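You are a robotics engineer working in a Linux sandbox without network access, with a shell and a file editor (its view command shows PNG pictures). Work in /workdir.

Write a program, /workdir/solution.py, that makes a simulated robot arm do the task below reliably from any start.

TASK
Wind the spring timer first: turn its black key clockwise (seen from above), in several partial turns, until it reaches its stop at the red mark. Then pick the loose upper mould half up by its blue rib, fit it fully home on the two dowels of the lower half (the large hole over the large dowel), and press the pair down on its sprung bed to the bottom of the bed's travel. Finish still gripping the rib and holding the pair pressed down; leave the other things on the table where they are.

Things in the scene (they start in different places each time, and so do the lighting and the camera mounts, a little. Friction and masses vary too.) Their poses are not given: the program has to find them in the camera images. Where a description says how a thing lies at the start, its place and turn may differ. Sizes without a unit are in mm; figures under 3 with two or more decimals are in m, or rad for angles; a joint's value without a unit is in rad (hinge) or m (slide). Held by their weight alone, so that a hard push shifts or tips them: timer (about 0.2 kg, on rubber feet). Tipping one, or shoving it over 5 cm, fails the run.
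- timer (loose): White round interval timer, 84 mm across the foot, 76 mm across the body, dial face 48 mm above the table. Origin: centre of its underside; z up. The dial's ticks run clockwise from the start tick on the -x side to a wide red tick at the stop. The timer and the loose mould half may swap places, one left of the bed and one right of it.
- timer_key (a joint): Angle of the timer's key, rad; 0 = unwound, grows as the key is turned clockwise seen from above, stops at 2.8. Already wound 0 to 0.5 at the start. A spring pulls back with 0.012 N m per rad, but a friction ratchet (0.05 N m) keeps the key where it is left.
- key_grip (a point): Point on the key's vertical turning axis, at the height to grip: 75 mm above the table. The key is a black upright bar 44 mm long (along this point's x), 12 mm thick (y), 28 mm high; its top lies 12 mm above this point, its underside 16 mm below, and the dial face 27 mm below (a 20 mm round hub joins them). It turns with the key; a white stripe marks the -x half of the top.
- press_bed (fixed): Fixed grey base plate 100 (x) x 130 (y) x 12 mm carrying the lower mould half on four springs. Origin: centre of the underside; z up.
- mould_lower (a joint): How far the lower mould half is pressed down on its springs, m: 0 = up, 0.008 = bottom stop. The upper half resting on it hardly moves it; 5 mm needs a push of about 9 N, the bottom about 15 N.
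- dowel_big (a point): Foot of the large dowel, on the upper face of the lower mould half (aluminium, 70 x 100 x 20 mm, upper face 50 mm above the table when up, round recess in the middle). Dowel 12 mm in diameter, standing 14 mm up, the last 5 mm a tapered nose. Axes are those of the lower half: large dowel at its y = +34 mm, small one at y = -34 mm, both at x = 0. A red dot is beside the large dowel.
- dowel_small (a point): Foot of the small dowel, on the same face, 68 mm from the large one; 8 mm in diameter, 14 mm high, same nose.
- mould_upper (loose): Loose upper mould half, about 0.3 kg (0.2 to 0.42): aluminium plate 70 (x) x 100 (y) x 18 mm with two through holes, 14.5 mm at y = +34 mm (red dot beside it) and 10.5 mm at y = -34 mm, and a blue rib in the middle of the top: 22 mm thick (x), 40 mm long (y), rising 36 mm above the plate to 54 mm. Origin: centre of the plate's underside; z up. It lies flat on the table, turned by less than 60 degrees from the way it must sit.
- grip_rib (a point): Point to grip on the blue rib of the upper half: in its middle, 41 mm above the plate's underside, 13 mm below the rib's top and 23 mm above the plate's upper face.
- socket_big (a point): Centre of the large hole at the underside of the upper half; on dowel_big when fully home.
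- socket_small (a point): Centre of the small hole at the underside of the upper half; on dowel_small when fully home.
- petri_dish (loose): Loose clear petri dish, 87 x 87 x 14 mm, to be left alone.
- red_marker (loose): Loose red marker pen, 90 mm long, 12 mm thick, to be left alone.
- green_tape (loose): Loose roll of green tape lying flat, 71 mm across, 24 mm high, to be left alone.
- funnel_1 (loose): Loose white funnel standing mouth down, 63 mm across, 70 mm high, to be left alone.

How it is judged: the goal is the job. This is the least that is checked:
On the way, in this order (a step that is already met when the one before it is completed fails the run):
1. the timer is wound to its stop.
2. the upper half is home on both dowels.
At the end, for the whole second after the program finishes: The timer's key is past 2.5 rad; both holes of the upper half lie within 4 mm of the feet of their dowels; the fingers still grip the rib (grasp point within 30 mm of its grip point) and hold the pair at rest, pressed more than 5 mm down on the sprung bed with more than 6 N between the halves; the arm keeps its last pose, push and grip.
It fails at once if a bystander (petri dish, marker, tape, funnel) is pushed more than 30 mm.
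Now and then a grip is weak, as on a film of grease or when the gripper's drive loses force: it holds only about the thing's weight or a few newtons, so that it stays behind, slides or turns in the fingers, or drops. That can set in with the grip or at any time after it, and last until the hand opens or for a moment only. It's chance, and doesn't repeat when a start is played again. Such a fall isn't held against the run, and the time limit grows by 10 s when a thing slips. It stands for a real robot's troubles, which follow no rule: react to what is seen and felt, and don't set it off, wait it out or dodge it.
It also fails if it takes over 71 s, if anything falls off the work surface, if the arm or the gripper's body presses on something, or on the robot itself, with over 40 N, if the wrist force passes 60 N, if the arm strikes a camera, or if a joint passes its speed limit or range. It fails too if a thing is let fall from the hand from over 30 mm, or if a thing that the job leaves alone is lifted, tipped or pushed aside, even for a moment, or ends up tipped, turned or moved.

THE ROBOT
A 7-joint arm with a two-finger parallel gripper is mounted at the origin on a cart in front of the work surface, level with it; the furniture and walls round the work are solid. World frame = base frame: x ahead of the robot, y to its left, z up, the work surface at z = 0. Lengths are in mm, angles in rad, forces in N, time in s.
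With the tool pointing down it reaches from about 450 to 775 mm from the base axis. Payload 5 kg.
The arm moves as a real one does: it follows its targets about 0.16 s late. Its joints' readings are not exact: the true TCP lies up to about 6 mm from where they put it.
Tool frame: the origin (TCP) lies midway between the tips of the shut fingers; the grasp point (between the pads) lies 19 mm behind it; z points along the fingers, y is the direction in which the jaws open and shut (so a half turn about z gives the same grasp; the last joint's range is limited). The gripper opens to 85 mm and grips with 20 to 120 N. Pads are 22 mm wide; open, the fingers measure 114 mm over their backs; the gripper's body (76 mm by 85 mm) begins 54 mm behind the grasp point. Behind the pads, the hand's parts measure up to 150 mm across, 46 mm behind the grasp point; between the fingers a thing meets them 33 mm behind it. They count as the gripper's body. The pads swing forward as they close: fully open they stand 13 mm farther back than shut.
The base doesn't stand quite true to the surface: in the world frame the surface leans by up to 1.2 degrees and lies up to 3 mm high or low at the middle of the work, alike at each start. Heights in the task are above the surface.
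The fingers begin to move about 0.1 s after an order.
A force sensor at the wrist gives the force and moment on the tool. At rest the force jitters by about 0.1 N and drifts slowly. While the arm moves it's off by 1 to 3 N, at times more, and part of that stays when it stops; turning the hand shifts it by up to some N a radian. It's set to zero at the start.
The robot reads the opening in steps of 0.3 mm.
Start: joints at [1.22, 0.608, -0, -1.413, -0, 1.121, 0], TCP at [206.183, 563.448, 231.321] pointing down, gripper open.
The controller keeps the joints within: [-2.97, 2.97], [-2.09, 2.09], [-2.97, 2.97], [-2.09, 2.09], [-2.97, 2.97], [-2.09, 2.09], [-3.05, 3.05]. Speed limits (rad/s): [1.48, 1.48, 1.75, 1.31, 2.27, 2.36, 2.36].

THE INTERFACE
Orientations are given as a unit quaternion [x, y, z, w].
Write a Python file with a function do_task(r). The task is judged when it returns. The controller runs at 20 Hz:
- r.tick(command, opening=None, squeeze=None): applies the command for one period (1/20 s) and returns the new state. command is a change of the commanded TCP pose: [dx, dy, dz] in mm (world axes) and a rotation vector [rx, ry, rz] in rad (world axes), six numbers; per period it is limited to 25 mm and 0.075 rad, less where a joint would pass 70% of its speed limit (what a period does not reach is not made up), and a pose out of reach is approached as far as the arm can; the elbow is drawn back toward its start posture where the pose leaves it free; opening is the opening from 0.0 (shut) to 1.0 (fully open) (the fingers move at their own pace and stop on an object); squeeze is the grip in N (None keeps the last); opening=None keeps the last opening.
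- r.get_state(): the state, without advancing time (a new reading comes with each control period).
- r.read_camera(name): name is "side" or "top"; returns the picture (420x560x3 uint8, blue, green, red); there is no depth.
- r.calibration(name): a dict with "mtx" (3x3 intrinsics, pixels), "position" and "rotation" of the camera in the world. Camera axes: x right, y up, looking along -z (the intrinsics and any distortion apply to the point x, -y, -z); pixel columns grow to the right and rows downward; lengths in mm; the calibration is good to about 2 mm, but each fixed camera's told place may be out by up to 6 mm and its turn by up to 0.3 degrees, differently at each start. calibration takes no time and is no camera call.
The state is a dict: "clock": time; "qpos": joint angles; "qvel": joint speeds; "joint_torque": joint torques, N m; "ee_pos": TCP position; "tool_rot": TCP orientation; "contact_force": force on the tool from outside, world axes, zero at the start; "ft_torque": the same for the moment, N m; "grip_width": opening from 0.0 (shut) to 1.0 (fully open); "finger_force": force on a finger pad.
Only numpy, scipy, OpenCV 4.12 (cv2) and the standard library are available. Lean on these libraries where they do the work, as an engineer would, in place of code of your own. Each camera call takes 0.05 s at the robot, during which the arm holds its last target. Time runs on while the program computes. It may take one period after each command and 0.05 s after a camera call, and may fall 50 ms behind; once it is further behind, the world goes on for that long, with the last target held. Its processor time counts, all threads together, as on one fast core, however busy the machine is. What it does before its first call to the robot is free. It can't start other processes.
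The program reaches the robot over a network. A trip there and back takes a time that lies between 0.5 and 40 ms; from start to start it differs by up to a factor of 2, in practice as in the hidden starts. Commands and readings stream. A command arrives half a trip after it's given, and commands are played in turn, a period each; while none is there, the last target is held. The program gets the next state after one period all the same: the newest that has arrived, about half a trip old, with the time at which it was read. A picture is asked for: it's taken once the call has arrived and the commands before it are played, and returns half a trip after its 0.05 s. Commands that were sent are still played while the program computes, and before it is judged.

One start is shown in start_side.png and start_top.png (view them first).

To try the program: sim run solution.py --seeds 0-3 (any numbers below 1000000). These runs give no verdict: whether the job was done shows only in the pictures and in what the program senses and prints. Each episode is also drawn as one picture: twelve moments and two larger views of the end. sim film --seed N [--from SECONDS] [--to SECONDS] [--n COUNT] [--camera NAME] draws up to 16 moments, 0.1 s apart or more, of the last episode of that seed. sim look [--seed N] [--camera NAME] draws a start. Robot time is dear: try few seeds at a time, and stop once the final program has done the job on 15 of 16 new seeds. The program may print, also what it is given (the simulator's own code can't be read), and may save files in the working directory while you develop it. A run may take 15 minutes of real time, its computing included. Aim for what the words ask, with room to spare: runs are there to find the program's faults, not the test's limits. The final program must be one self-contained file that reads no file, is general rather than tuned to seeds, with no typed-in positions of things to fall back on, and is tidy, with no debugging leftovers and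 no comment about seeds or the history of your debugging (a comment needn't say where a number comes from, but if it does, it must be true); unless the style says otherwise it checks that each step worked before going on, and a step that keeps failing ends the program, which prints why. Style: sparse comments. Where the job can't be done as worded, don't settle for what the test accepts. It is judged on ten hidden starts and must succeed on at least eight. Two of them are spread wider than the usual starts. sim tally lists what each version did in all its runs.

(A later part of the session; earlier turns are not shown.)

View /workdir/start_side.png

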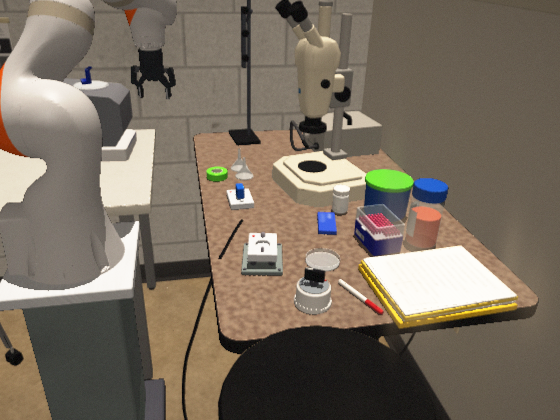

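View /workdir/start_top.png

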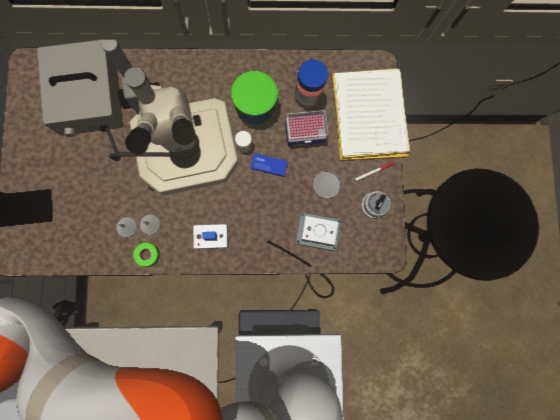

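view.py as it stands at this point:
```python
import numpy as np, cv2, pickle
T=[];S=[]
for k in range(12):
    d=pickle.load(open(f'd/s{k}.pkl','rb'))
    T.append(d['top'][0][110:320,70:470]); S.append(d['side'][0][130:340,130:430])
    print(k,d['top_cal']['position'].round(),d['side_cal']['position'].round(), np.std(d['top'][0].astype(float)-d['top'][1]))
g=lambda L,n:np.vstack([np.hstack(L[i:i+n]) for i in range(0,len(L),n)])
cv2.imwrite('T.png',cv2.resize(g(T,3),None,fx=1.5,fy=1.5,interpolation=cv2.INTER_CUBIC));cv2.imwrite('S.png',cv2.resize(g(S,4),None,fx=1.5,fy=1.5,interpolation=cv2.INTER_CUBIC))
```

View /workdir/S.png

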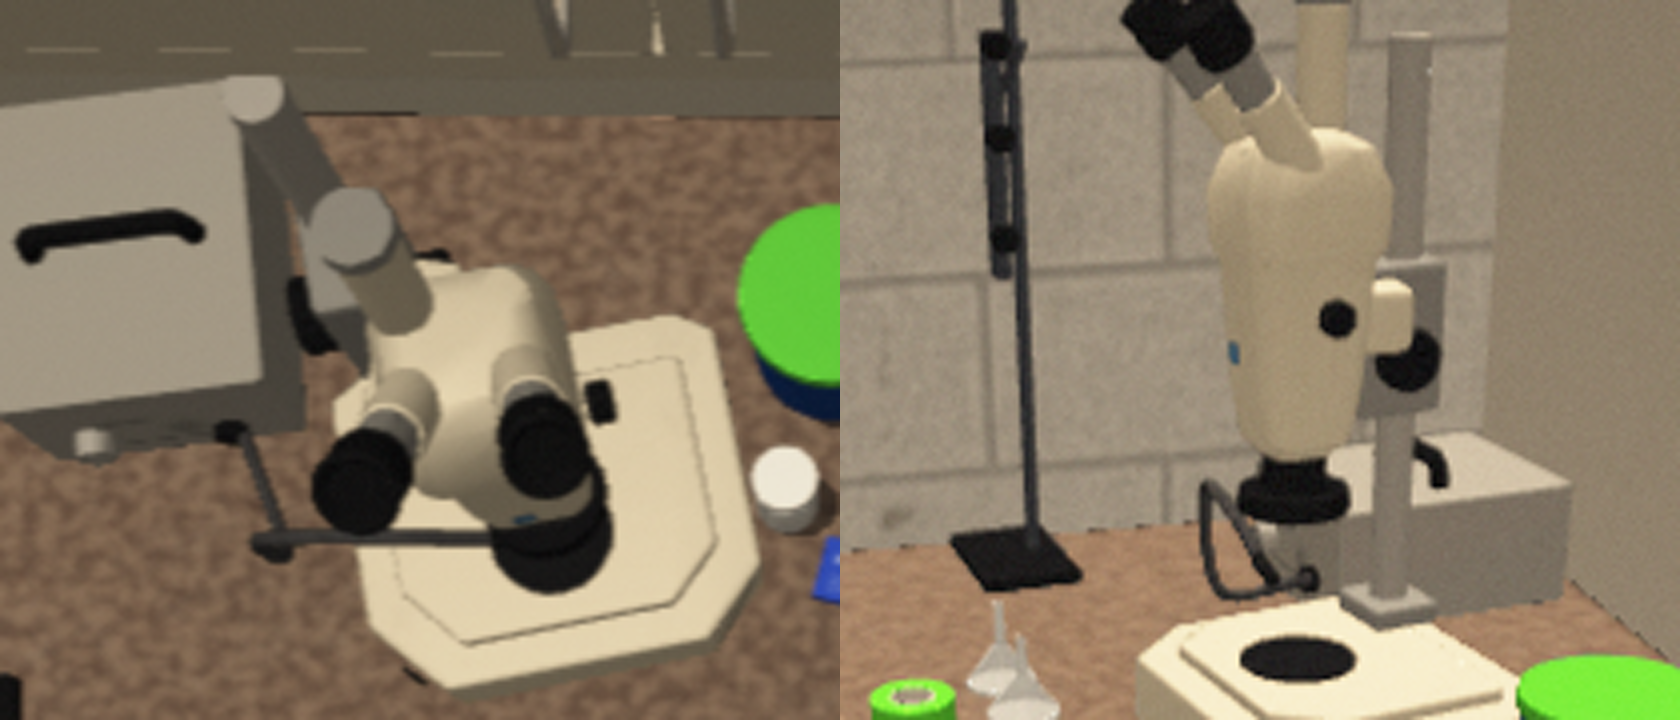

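```bash
cd /workdir; cat > v4.py <<'E'
import numpy as np, cv2, pickle
from scipy.spatial.transform import Rotation as R
d=pickle.load(open(f'd/s0.pkl','rb'))
def ray(c,u,v):
    K=c['mtx'];x=R.from_quat(c['rotation']).apply([(u-K[0,2])/K[0,0],-(v-K[1,2])/K[1,1],-1]);return c['position'],x/np.linalg.norm(x)
def tri(a,b):
    p,u=ray(d['top_cal'],60+a[0]/4,20+a[1]/4);q,v=ray(d['side_cal'],200+(b[0]-840)/4,b[1]/4)
    t=np.linalg.lstsq(np.c_[u,-v],q-p,rcond=None)[0];print((p+t[0]*u).round(),(q+t[1]*v).round())
tri((355,490),(1145,5));tri((545,455),(1205,5));tri((525,520),(1233,353));tri((270,545),(1210,487));tri((450,685),(1140,690))
E
python3 v4.py
```

```text
[589. 320. 561.] [584. 321. 560.]
[605. 231. 566.] [604. 231. 566.]
[639. 282. 328.] [635. 283. 327.]
[666. 489. 161.] [668. 488. 161.]
[592. 390.  23.] [582. 392.  22.]
```

```bash
cd /workdir; cat > vis.py <<'E'
import cv2
import numpy as np
from scipy import ndimage
from scipy.optimize import least_squares
from scipy.spatial.transform import Rotation

cv2.setNumThreads(1)

SURFACE = np.array([0.0, 0.0, 0.0])
DOT = (-22.0, 38.0)
TICK_RADIUS = 28.0


class Failure(Exception):
    pass


def wrap(angle, period=2 * np.pi):
    return (angle + period / 2) % period - period / 2


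def heading(angle):
    return np.array([np.cos(angle), np.sin(angle), 0.0])


def surface_z(x, y):
    return SURFACE[0] + SURFACE[1] * (x - 550.0) + SURFACE[2] * y


def place(points, x, y, yaw, lift=0.0):
    c, s = np.cos(yaw), np.sin(yaw)
    world = points @ np.array([[c, s, 0], [-s, c, 0], [0, 0, 1]]) + [x, y, lift]
    world[..., 2] += surface_z(world[..., 0], world[..., 1])
    return world


def rect(sx, sy, z, x=0.0, y=0.0):
    return np.array([[x + i * sx / 2, y + j * sy / 2, z] for i, j in ((1, 1), (-1, 1), (-1, -1), (1, -1))])


def disc(radius, z, x=0.0, y=0.0, n=8):
    a = np.arange(n) * 2 * np.pi / n
    return np.c_[x + radius * np.cos(a), y + radius * np.sin(a), np.full(n, z)]


def box(name, sx, sy, z0, z1):
    low, high = rect(sx, sy, z0), rect(sx, sy, z1)
    return [(name + " side", np.r_[low, high]), (name, high)]


def cylinder(name, radius, z0, z1, x=0.0, y=0.0, n=8):
    return [(name, np.r_[disc(radius, z0, x, y, n), disc(radius, z1, x, y, n)])]


# A model is a list of (colour name, corners of a convex patch), painted in order.
UPPER = (box("plate", 70, 100, 0, 18)
         + [("hole", disc(7.2, 18, 0, 34)), ("hole", disc(5.2, 18, 0, -34)), ("red", disc(4, 18, *DOT))]
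         + box("rib", 22, 40, 18, 54))
LOWER = (box("base", 100, 130, 0, 12) + box("plate", 70, 100, 30, 50) + [("red", disc(4, 50, *DOT))]
         + cylinder("dowel", 6, 50, 62, 0, 34) + cylinder("dowel", 4, 50, 62, 0, -34))
TIMER = (cylinder("foot", 42, 0, 6, n=20) + cylinder("body", 38, 6, 48, n=20)
         + [("rim", disc(38, 49, n=20)), ("dial", disc(33, 49, n=20))])
KEY = (cylinder("key", 10, 48, 59) + [("key", np.r_[rect(44, 12, 59), rect(44, 12, 87)]),
                                      ("stripe", rect(18, 3, 87, x=-11))])
TICK = [("red", rect(9, 5, 48.5, x=-TICK_RADIUS))]


def placed(model, *pose):
    return [(name, place(points, *pose)) for name, points in model]


class View:
    """One picture with its camera."""

    def __init__(self, image, calibration):
        self.image = image.astype(np.float32)
        self.mtx = np.asarray(calibration["mtx"])
        self.position = np.asarray(calibration["position"])
        self.axes = Rotation.from_quat(calibration["rotation"]).as_matrix() * [1, -1, -1]

    def project(self, points):
        p = (points - self.position) @ self.axes @ self.mtx.T
        return p[..., :2] / p[..., 2:]

    def plan(self, height, step=2.0):
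        """The work area as a map at a height above the surface, and each cell's x, y."""
        x, y = np.meshgrid(np.arange(250, 830, step), np.arange(-600, 600, step), indexing="ij")
        uv = self.project(np.dstack([x, y, surface_z(x, y) + height])).astype(np.float32)
        return cv2.remap(self.image, uv, None, cv2.INTER_LINEAR), np.dstack([x, y])

    def window(self, patches, margin=2):
        mask = np.zeros(self.image.shape[:2], np.uint8)
        hull = cv2.convexHull(self.project(np.vstack([p for _, p in patches])).round().astype(np.int32))
        cv2.fillConvexPoly(mask, hull, 1)
        cv2.polylines(mask, [hull], True, 1, 2 * margin + 1)
        return cv2.findNonZero(mask)[:, 0]

    def cover(self, points, pixels):
        hull = cv2.convexHull(self.project(points).astype(np.float32))[:, 0]
        edge = np.roll(hull, -1, axis=0) - hull
        normal = edge[:, ::-1] * np.float32([1, -1]) / (np.hypot(*edge.T)[:, None] + 1e-9)
        outside = (normal @ pixels.T - (normal * hull).sum(1)[:, None]).max(0)
        return np.clip(0.5 - outside / 1.5, 0, 1)

    def compare(self, patches, pixels):
        """Paint the patches in the colours that match best; return the residual and those colours."""
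        at = pixels.astype(np.float32)
        clear, share = np.ones(len(pixels), np.float32), {}
        for name, points in patches[::-1]:
            part = clear * self.cover(points, at)
            share[name] = share.get(name, 0) + part
            clear = clear - part
        share["ground"] = clear
        basis = np.array(list(share.values()), float)
        seen = self.image[pixels[:, 1], pixels[:, 0]]
        colours = np.linalg.solve(basis @ basis.T + 1e-3 * np.eye(len(basis)), basis @ seen)
        return seen - basis.T @ colours, dict(zip(share, colours))

    def best(self, scene, guesses):
        pixels = self.window([patch for g in guesses for patch in scene(g)])
        return min(guesses, key=lambda g: np.square(self.compare(scene(g), pixels)[0]).sum())

    def fit(self, scene, guess, steps):
        guess, steps = np.array(guess, float), np.array(steps)
        pixels = self.window(scene(guess), 3)
        result = least_squares(lambda d: self.compare(scene(guess + (d - 100) * steps), pixels)[0].ravel(),
                               np.full(len(guess), 100.0), diff_step=0.002, loss="soft_l1", f_scale=20,
                               xtol=2e-4, max_nfev=15)
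        pose = guess + (result.x - 100) * steps
        residual, colours = self.compare(scene(pose), pixels)
        return pose, colours, residual.std()


def redness(bgr):
    return (bgr[..., 2] - np.maximum(bgr[..., 0], bgr[..., 1])) / (bgr[..., 2] + 20)


def blueness(bgr):
    return (bgr[..., 0] - bgr[..., 2]) / (bgr[..., 0] + 20)


def peaks(score, xy, floor, count):
    radius = np.hypot(xy[..., 0], xy[..., 1])
    found = (score == ndimage.maximum_filter(score, 15)) & (score > floor) & (radius > 350) & (radius < 830)
    return xy[found][np.argsort(-score[found])[:count]]


def ring(inner, outer, step=2.0):
    n = int(outer / step)
    radius = step * np.hypot(*np.mgrid[-n:n + 1, -n:n + 1])
    kernel = ((radius >= inner) & (radius <= outer)).astype(np.float32)
    return kernel / kernel.sum()


def contrast(feature, centre, surround):
    return cv2.filter2D(feature, -1, ring(*centre)) - cv2.filter2D(feature, -1, ring(*surround))


TURNS = np.arange(24) * np.pi / 12


def find_upper(view):
    image, xy = view.plan(45)
    blue = (blueness(image) > 0.35).astype(np.float32)
    scene = lambda p: placed(UPPER, *p)
    for x, y in peaks(contrast(blue, (0, 16), (28, 42)), xy, 0.5, 3):
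        pose = view.fit(scene, view.best(scene, [(x, y, a) for a in TURNS[:12]]), (1, 1, 0.02))[0]
        pose = view.best(scene, [pose, pose + [0, 0, np.pi]])
        pose, colours, error = view.fit(scene, pose, (1, 1, 0.02))
        if DEBUG: print('   upper',pose.round(2),round(error,1),redness(colours['red']).round(2),blueness(colours['rib']).round(2),(colours['plate'][0]/colours['ground'][0]).round(2))
        if blueness(colours["rib"]) > 0.4 and colours["plate"][0] > 1.4 * colours["ground"][0]:
            return pose
    return None


def find_lower(view):
    image, xy = view.plan(50)
    scene = lambda p: placed(LOWER, *p)
    pale = cv2.medianBlur(image[..., 0].astype(np.uint8), 11)
    score = contrast(redness(image), (0, 3), (7, 10)) * pale / np.median(pale)
    for dot in peaks(score, xy, 0.25, 4):
        guesses = [(*(dot - place(np.array([*DOT, 0.0]), 0, 0, a)[:2]), a) for a in TURNS]
        pose, colours, error = view.fit(scene, view.best(scene, guesses), (1, 1, 0.02))
        if DEBUG: print('   lower',pose.round(2),round(error,1),redness(colours['red']).round(2),(colours['plate'][0]/colours['ground'][0]).round(2),(colours['plate'][0]/colours['base'][0]).round(2))
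    return pose
DEBUG=True
E
cat > t1.py <<'E'
from vis import *
import pickle,time
for k in range(12):
    d=pickle.load(open(f'd/s{k}.pkl','rb'))
    v=View(d['top'][0],d['top_cal']);print(k)
    t=time.process_time();u=find_upper(v);t1=time.process_time();l=find_lower(v);print('   t',t1-t,time.process_time()-t1)
E
OMP_NUM_THREADS=1 python3 t1.py
```

```text
0
   upper [462.75 204.55   0.77] 16.8 0.34 0.61 2.97
   lower [670.41  56.58   5.81] 21.2 -1.75 1.95 1.89
   lower [669.69  56.17   5.82] 21.1 -1.71 2.06 1.9
   lower [461.65 205.52   4.27] 43.7 0.22 2.56 1.94
   lower [479.12 213.79   2.11] 54.4 0.02 1.99 1.12
   t 0.04998924699999996 0.22472245600000001
1
   upper [495.07 259.47   4.89] 11.4 0.48 0.65 2.48
   lower [661.12  63.23   5.84] 20.2 -1.49 1.96 1.84
   lower [ 6.9813e+02  5.0700e+01 -9.0000e-02] 31.8 -0.9 1.27 0.81
   lower [498.89 260.8    2.  ] 34.2 0.03 2.13 1.71
   lower [492.29 254.95   4.89] 25.3 0.81 2.39 2.38
   t 0.056056965999999986 0.22650261900000002
2
   upper [520.13 180.86   3.25] 21.7 0.44 0.6 2.86
   lower [ 7.0786e+02  4.7120e+01 -1.0000e-01] 34.7 -0.89 1.33 0.84
   lower [703.01  54.66   6.07] 32.4 -1.15 1.54 0.96
   lower [515.85 179.91   3.25] 31.5 0.46 2.54 2.62
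   lower [516.84 181.71   0.61] 44.7 0.14 2.21 1.65
   t 0.04633976200000001 0.217292684
3
   upper [448.06 231.89   1.71] 11.6 0.41 0.57 2.81
   lower [666.37  51.14   5.83] 22.5 -1.7 1.93 1.89
   lower [666.41  51.23   5.83] 23.6 -1.71 1.9 1.87
   lower [445.93 228.31   4.84] 27.6 0.02 2.7 2.66
   lower [444.94 229.77   2.67] 45.1 0.3 2.22 1.41
   t 0.048369894999999996 0.21041119399999997
4
   upper [ 422.99 -188.16    5.75] 14.6 0.29 0.61 2.74
   lower [664.63  55.84   5.72] 31.5 -1.85 1.67 1.88
   lower [663.55  54.87   5.83] 24.7 -1.51 1.93 1.86
   lower [ 409.07 -183.25    4.02] 45.0 0.01 2.14 1.41
   lower [ 4.2037e+02 -1.8304e+02 -1.3000e-01] 39.6 0.07 2.25 1.68
   t 0.047394913000000205 0.2250964059999998
5
   upper [3.7630e+02 2.3924e+02 2.0000e-02] 14.5 0.34 0.64 2.71
   lower [660.14  58.17   5.82] 25.0 -1.91 1.97 1.85
   lower [659.22  56.91   5.83] 25.2 -1.72 1.98 1.85
   lower [376.3  246.07   3.15] 35.9 -0.02 2.32 2.2
   lower [3.7577e+02 2.3516e+02 2.0000e-02] 26.9 0.34 2.5 2.6
   t 0.049138525000000044 0.2207351099999999
6
   upper [ 537.59 -277.29    2.39] 11.8 0.34 0.57 2.49
   lower [666.51  53.8    5.84] 20.3 -1.55 1.98 1.83
   lower [667.48  54.3    5.82] 20.0 -1.58 1.97 1.84
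   lower [ 533.02 -269.31    2.39] 26.2 0.32 2.32 2.29
   lower [ 540.54 -295.37    5.54] 37.3 -0.06 1.61 0.86
   t 0.05167751900000006 0.21346934899999992
7
   upper [473.21 178.68   2.94] 10.3 0.42 0.66 2.93
   lower [668.43  57.43   5.84] 21.6 -1.71 2.01 1.92
   lower [669.03  57.32   5.73] 27.6 -1.92 1.77 1.93
   lower [4.6826e+02 1.7698e+02 8.0000e-02] 36.1 0.06 2.51 1.98
   lower [471.78 178.59   5.2 ] 40.9 -0.02 2.35 1.61
   t 0.05100139799999992 0.225793028
8
   upper [ 402.04 -227.64    5.77] 12.0 0.35 0.6 2.85
   lower [664.72  53.71   5.84] 24.5 -1.4 1.99 1.86
   lower [665.34  54.44   5.82] 25.2 -1.49 1.93 1.85
   lower [ 402.13 -221.12    3.18] 43.1 0.44 2.38 1.66
   lower [ 399.92 -220.04    5.76] 31.4 0.35 2.69 2.6
   t 0.048233724000000144 0.22284148299999984
9
   upper [ 546.61 -137.63    2.27] 17.5 0.43 0.59 2.86
   lower [647.92  52.97   4.73] 50.7 -0.73 1.11 0.9
   lower [672.49  57.19   5.82] 30.6 -1.64 1.86 1.92
   lower [ 530.94 -129.39    4.  ] 47.7 -0.02 2.07 1.3
   lower [ 543.58 -133.7     5.22] 38.8 -0.0 2.44 2.27
   t 0.04938201699999967 0.21007730400000035
10
   upper [4.1522e+02 3.2943e+02 1.8000e-01] 9.8 0.41 0.57 2.64
   lower [ 7.0247e+02  4.5850e+01 -5.0000e-02] 30.8 -0.85 1.2 0.81
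   lower [665.34  58.03   5.84] 21.9 -1.39 1.8 1.77
   lower [424.69 355.44   2.88] 50.1 0.01 1.58 1.14
   lower [415.36 325.85   1.03] 42.4 0.32 2.06 1.53
   t 0.0558251059999999 0.23552349300000008
11
   upper [ 502.09 -243.22    2.24] 18.5 0.03 0.66 2.86
   lower [ 497.62 -235.52    2.24] 32.2 0.05 2.39 2.64
   lower [ 502.03 -260.85    5.39] 43.1 0.04 1.75 0.91
   lower [721.02  54.77   0.93] 33.2 -4.13 0.68 0.58
   lower [ 498.01 -235.32    2.24] 30.1 0.05 2.6 2.78
   t 0.050922809000000235 0.22245125099999985
```

```bash
cd /workdir; python3 - <<'E'
s=open('vis.py').read()
s=s[:s.index('def find_upper')]
s=s.replace("/ (bgr[..., 2] + 20)","/ (bgr.max(-1) + 20)").replace("/ (bgr[..., 0] + 20)","/ (bgr.max(-1) + 20)")
s=s.replace('''    def window(''','''    def sample(self, points):
        uv = self.project(points).astype(np.float32)
        return cv2.remap(self.image, uv.reshape(1, -1, 2), None, cv2.INTER_LINEAR).reshape(*uv.shape[:-1], 3)

    def window(''')
s+='''def find_upper(view):
    image, xy = view.plan(45)
    blue = (blueness(image) > 0.35).astype(np.float32)
    scene = lambda p: placed(UPPER, *p)
    for x, y in peaks(contrast(blue, (0, 16), (28, 42)), xy, 0.5, 3):
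        pose = view.fit(scene, view.best(scene, [(x, y, a) for a in TURNS[:12]]), (1, 1, 0.02))[0]
        pose = max(pose, pose + [0, 0, np.pi], key=lambda p: redness(view.sample(place(disc(2, 18, *DOT), *p))).max())
        pose, colours, error = view.fit(scene, pose, (1, 1, 0.02))
        if DEBUG: print('   upper',pose.round(2),round(error,1),redness(colours['red']).round(2),blueness(colours['rib']).round(2),(colours['plate'][0]/colours['ground'][0]).round(2))
        if blueness(colours["rib"]) > 0.4 and colours["plate"][0] > 1.4 * colours["ground"][0]:
            return pose
    return None


def find_lower(view):
    image, xy = view.plan(50)
    scene = lambda p: placed(LOWER, *p)
    red = np.maximum(redness(image), 0)
    face = np.array([(x, y, 50.0) for x in np.linspace(-30, 30, 7) for y in np.linspace(-45, 45, 9)])
    ranked = []
    for dot in peaks(contrast(red, (0, 3), (7, 10)), xy, 0.06, 12):
        for a in TURNS:
            pose = (*(dot - place(np.array([*DOT, 0.0]), 0, 0, a)[:2]), a)
            seen = view.sample(place(face, *pose))
            ranked.append((np.percentile(seen.min(1), 12), pose))
    for sc, guess in sorted(ranked, reverse=True)[:4]:
        pose, colours, error = view.fit(scene, guess, (1, 1, 0.02))
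        if DEBUG: print('   lower',round(sc),pose.round(2),round(error,1),redness(colours['red']).round(2),(colours['plate'][0]/colours['ground'][0]).round(2),(colours['plate'][0]/colours['base'][0]).round(2))
        if redness(colours["red"]) > 0.2 and colours["plate"][0] > 1.15 * max(colours["ground"][0], colours["base"][0]):
            return pose
    return None


def find_timer(view):
    """x, y, the key's yaw and the yaw that the key has at the stop."""
    image, xy = view.plan(60)
    pale = np.log(image.min(2) + 20)
    scene = lambda p: placed(TIMER, p[0], p[1], 0) + placed(KEY, *p)
    for x, y in peaks(contrast(-pale, (0, 14), (30, 40)), xy, 0.3, 4):
        pose = view.best(scene, [(x, y, a) for a in TURNS[:12]])
        pose = view.fit(scene, pose, (1, 1, 0.04))[0]
        pose = view.best(scene, [(*pose[:2], a) for a in TURNS])
        pose, colours, error = view.fit(scene, pose, (1, 1, 0.04))
        turns = np.arange(120) * np.pi / 60
        ticks = np.array([place(TICK[0][1].mean(0), *pose[:2], a) for a in turns])
        red = ndimage.gaussian_filter1d(redness(view.sample(ticks)), 1.5, mode="wrap")
        stop = turns[red.argmax()]
        if DEBUG: print('   timer',pose.round(2),round(error,1),'rem',((pose[2]-stop)%(2*np.pi)).round(2),red.max().round(2),np.median(red).round(2),{k:int(v.mean()) for k,v in colours.items()})
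        if colours["key"].mean() < 0.35 * colours["rim"].mean():
            return np.array([*pose, stop])
    return None
DEBUG=True
'''
open('vis.py','w').write(s)
E
cat > t1.py <<'E'
from vis import *
import pickle,time,sys
np.set_printoptions(suppress=True)
rows=[]
def crop(v,patches):
    c=v.project(np.vstack([p for _,p in patches])).mean(0).round().astype(int);S=5
    im=cv2.resize(v.image[c[1]-28:c[1]+28,c[0]-28:c[0]+28].astype('u1'),None,fx=S,fy=S,interpolation=2)
    for n,p in patches:
        if n in('plate','red','rib','stripe','dial','base','foot','hole') or (n=='key' and len(p)==8):
            h=cv2.convexHull((((v.project(p)-c+28.5)*S-.5)*16).astype('i4'));cv2.polylines(im,[h],True,(0,255,0),1,cv2.LINE_AA,4)
    return im
for k in range(12):
    d=pickle.load(open(f'd/s{k}.pkl','rb'))
    v=View(d['top'][0],d['top_cal']);print(k)
    t=time.process_time();u=find_upper(v);l=find_lower(v);m=find_timer(v);print('   t',time.process_time()-t)
    rows.append(np.hstack([crop(v,placed(UPPER,*u)),crop(v,placed(LOWER,*l)),crop(v,placed(TIMER+KEY,*m[:3])+placed(TICK,*m[[0,1,3]]))]))
cv2.imwrite('T.png',np.hstack([np.vstack(rows[:6]),np.vstack(rows[6:])]))
E
OMP_NUM_THREADS=1 python3 t1.py
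```

View /workdir/T.png

```text
0
   upper [462.75 204.55   0.77] 16.8 0.34 0.61 2.97
   lower 194 [554.74 -63.16   5.9 ] 11.0 0.37 2.96 1.58
   timer [463.33 197.7    2.06] 56.0 rem 6.04 0.11 0.02 {'stripe': 133, 'key': 95, 'dial': 209, 'rim': 231, 'body': 127, 'foot': 174, 'ground': 149}
   timer [695.37 307.05   3.4 ] 55.9 rem 0.31 0.08 0.03 {'stripe': 77, 'key': 27, 'dial': 24, 'rim': 42, 'body': 194, 'foot': 205, 'ground': 109}
   timer [694.79 309.06   1.79] 53.5 rem 4.83 0.07 0.03 {'stripe': 23, 'key': 14, 'dial': 29, 'rim': 40, 'body': 193, 'foot': 202, 'ground': 117}
   timer [ 472.64 -252.67    0.17] 13.4 rem 2.79 0.43 0.01 {'stripe': 185, 'key': 37, 'dial': 105, 'rim': 159, 'body': 139, 'foot': 176, 'ground': 93}
   t 0.434490787
1
   upper [495.07 259.47   4.89] 11.4 0.48 0.65 2.48
   lower 163 [524.58  37.61  -0.01] 12.7 0.53 2.58 1.76
   timer [488.59 257.22   3.16] 38.0 rem 2.9 0.08 0.03 {'stripe': 116, 'key': 87, 'dial': 172, 'rim': 169, 'body': 175, 'foot': 163, 'ground': 120}
   timer [689.29 314.13   3.68] 54.1 rem 0.33 0.11 0.02 {'stripe': 76, 'key': 23, 'dial': 23, 'rim': 12, 'body': 166, 'foot': 182, 'ground': 111}
   timer [705.96 328.44   1.62] 46.8 rem 5.81 0.1 0.02 {'stripe': 79, 'key': 54, 'dial': 20, 'rim': 22, 'body': 19, 'foot': -3, 'ground': 117}
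   timer [723.03 -80.97   1.81] 31.4 rem 4.9 0.22 0.2 {'stripe': 8, 'key': 40, 'dial': 108, 'rim': 110, 'body': 88, 'foot': 81, 'ground': 105}
   t 0.44294888199999993
Traceback (most recent call last):
  File "/workdir/t1.py", line 16, in <module>
    rows.append(np.hstack([crop(v,placed(UPPER,*u)),crop(v,placed(LOWER,*l)),crop(v,placed(TIMER+KEY,*m[:3])+placed(TICK,*m[[0,1,3]]))]))
                                                                                                      ~^^^^
TypeError: 'NoneType' object is not subscriptable
```

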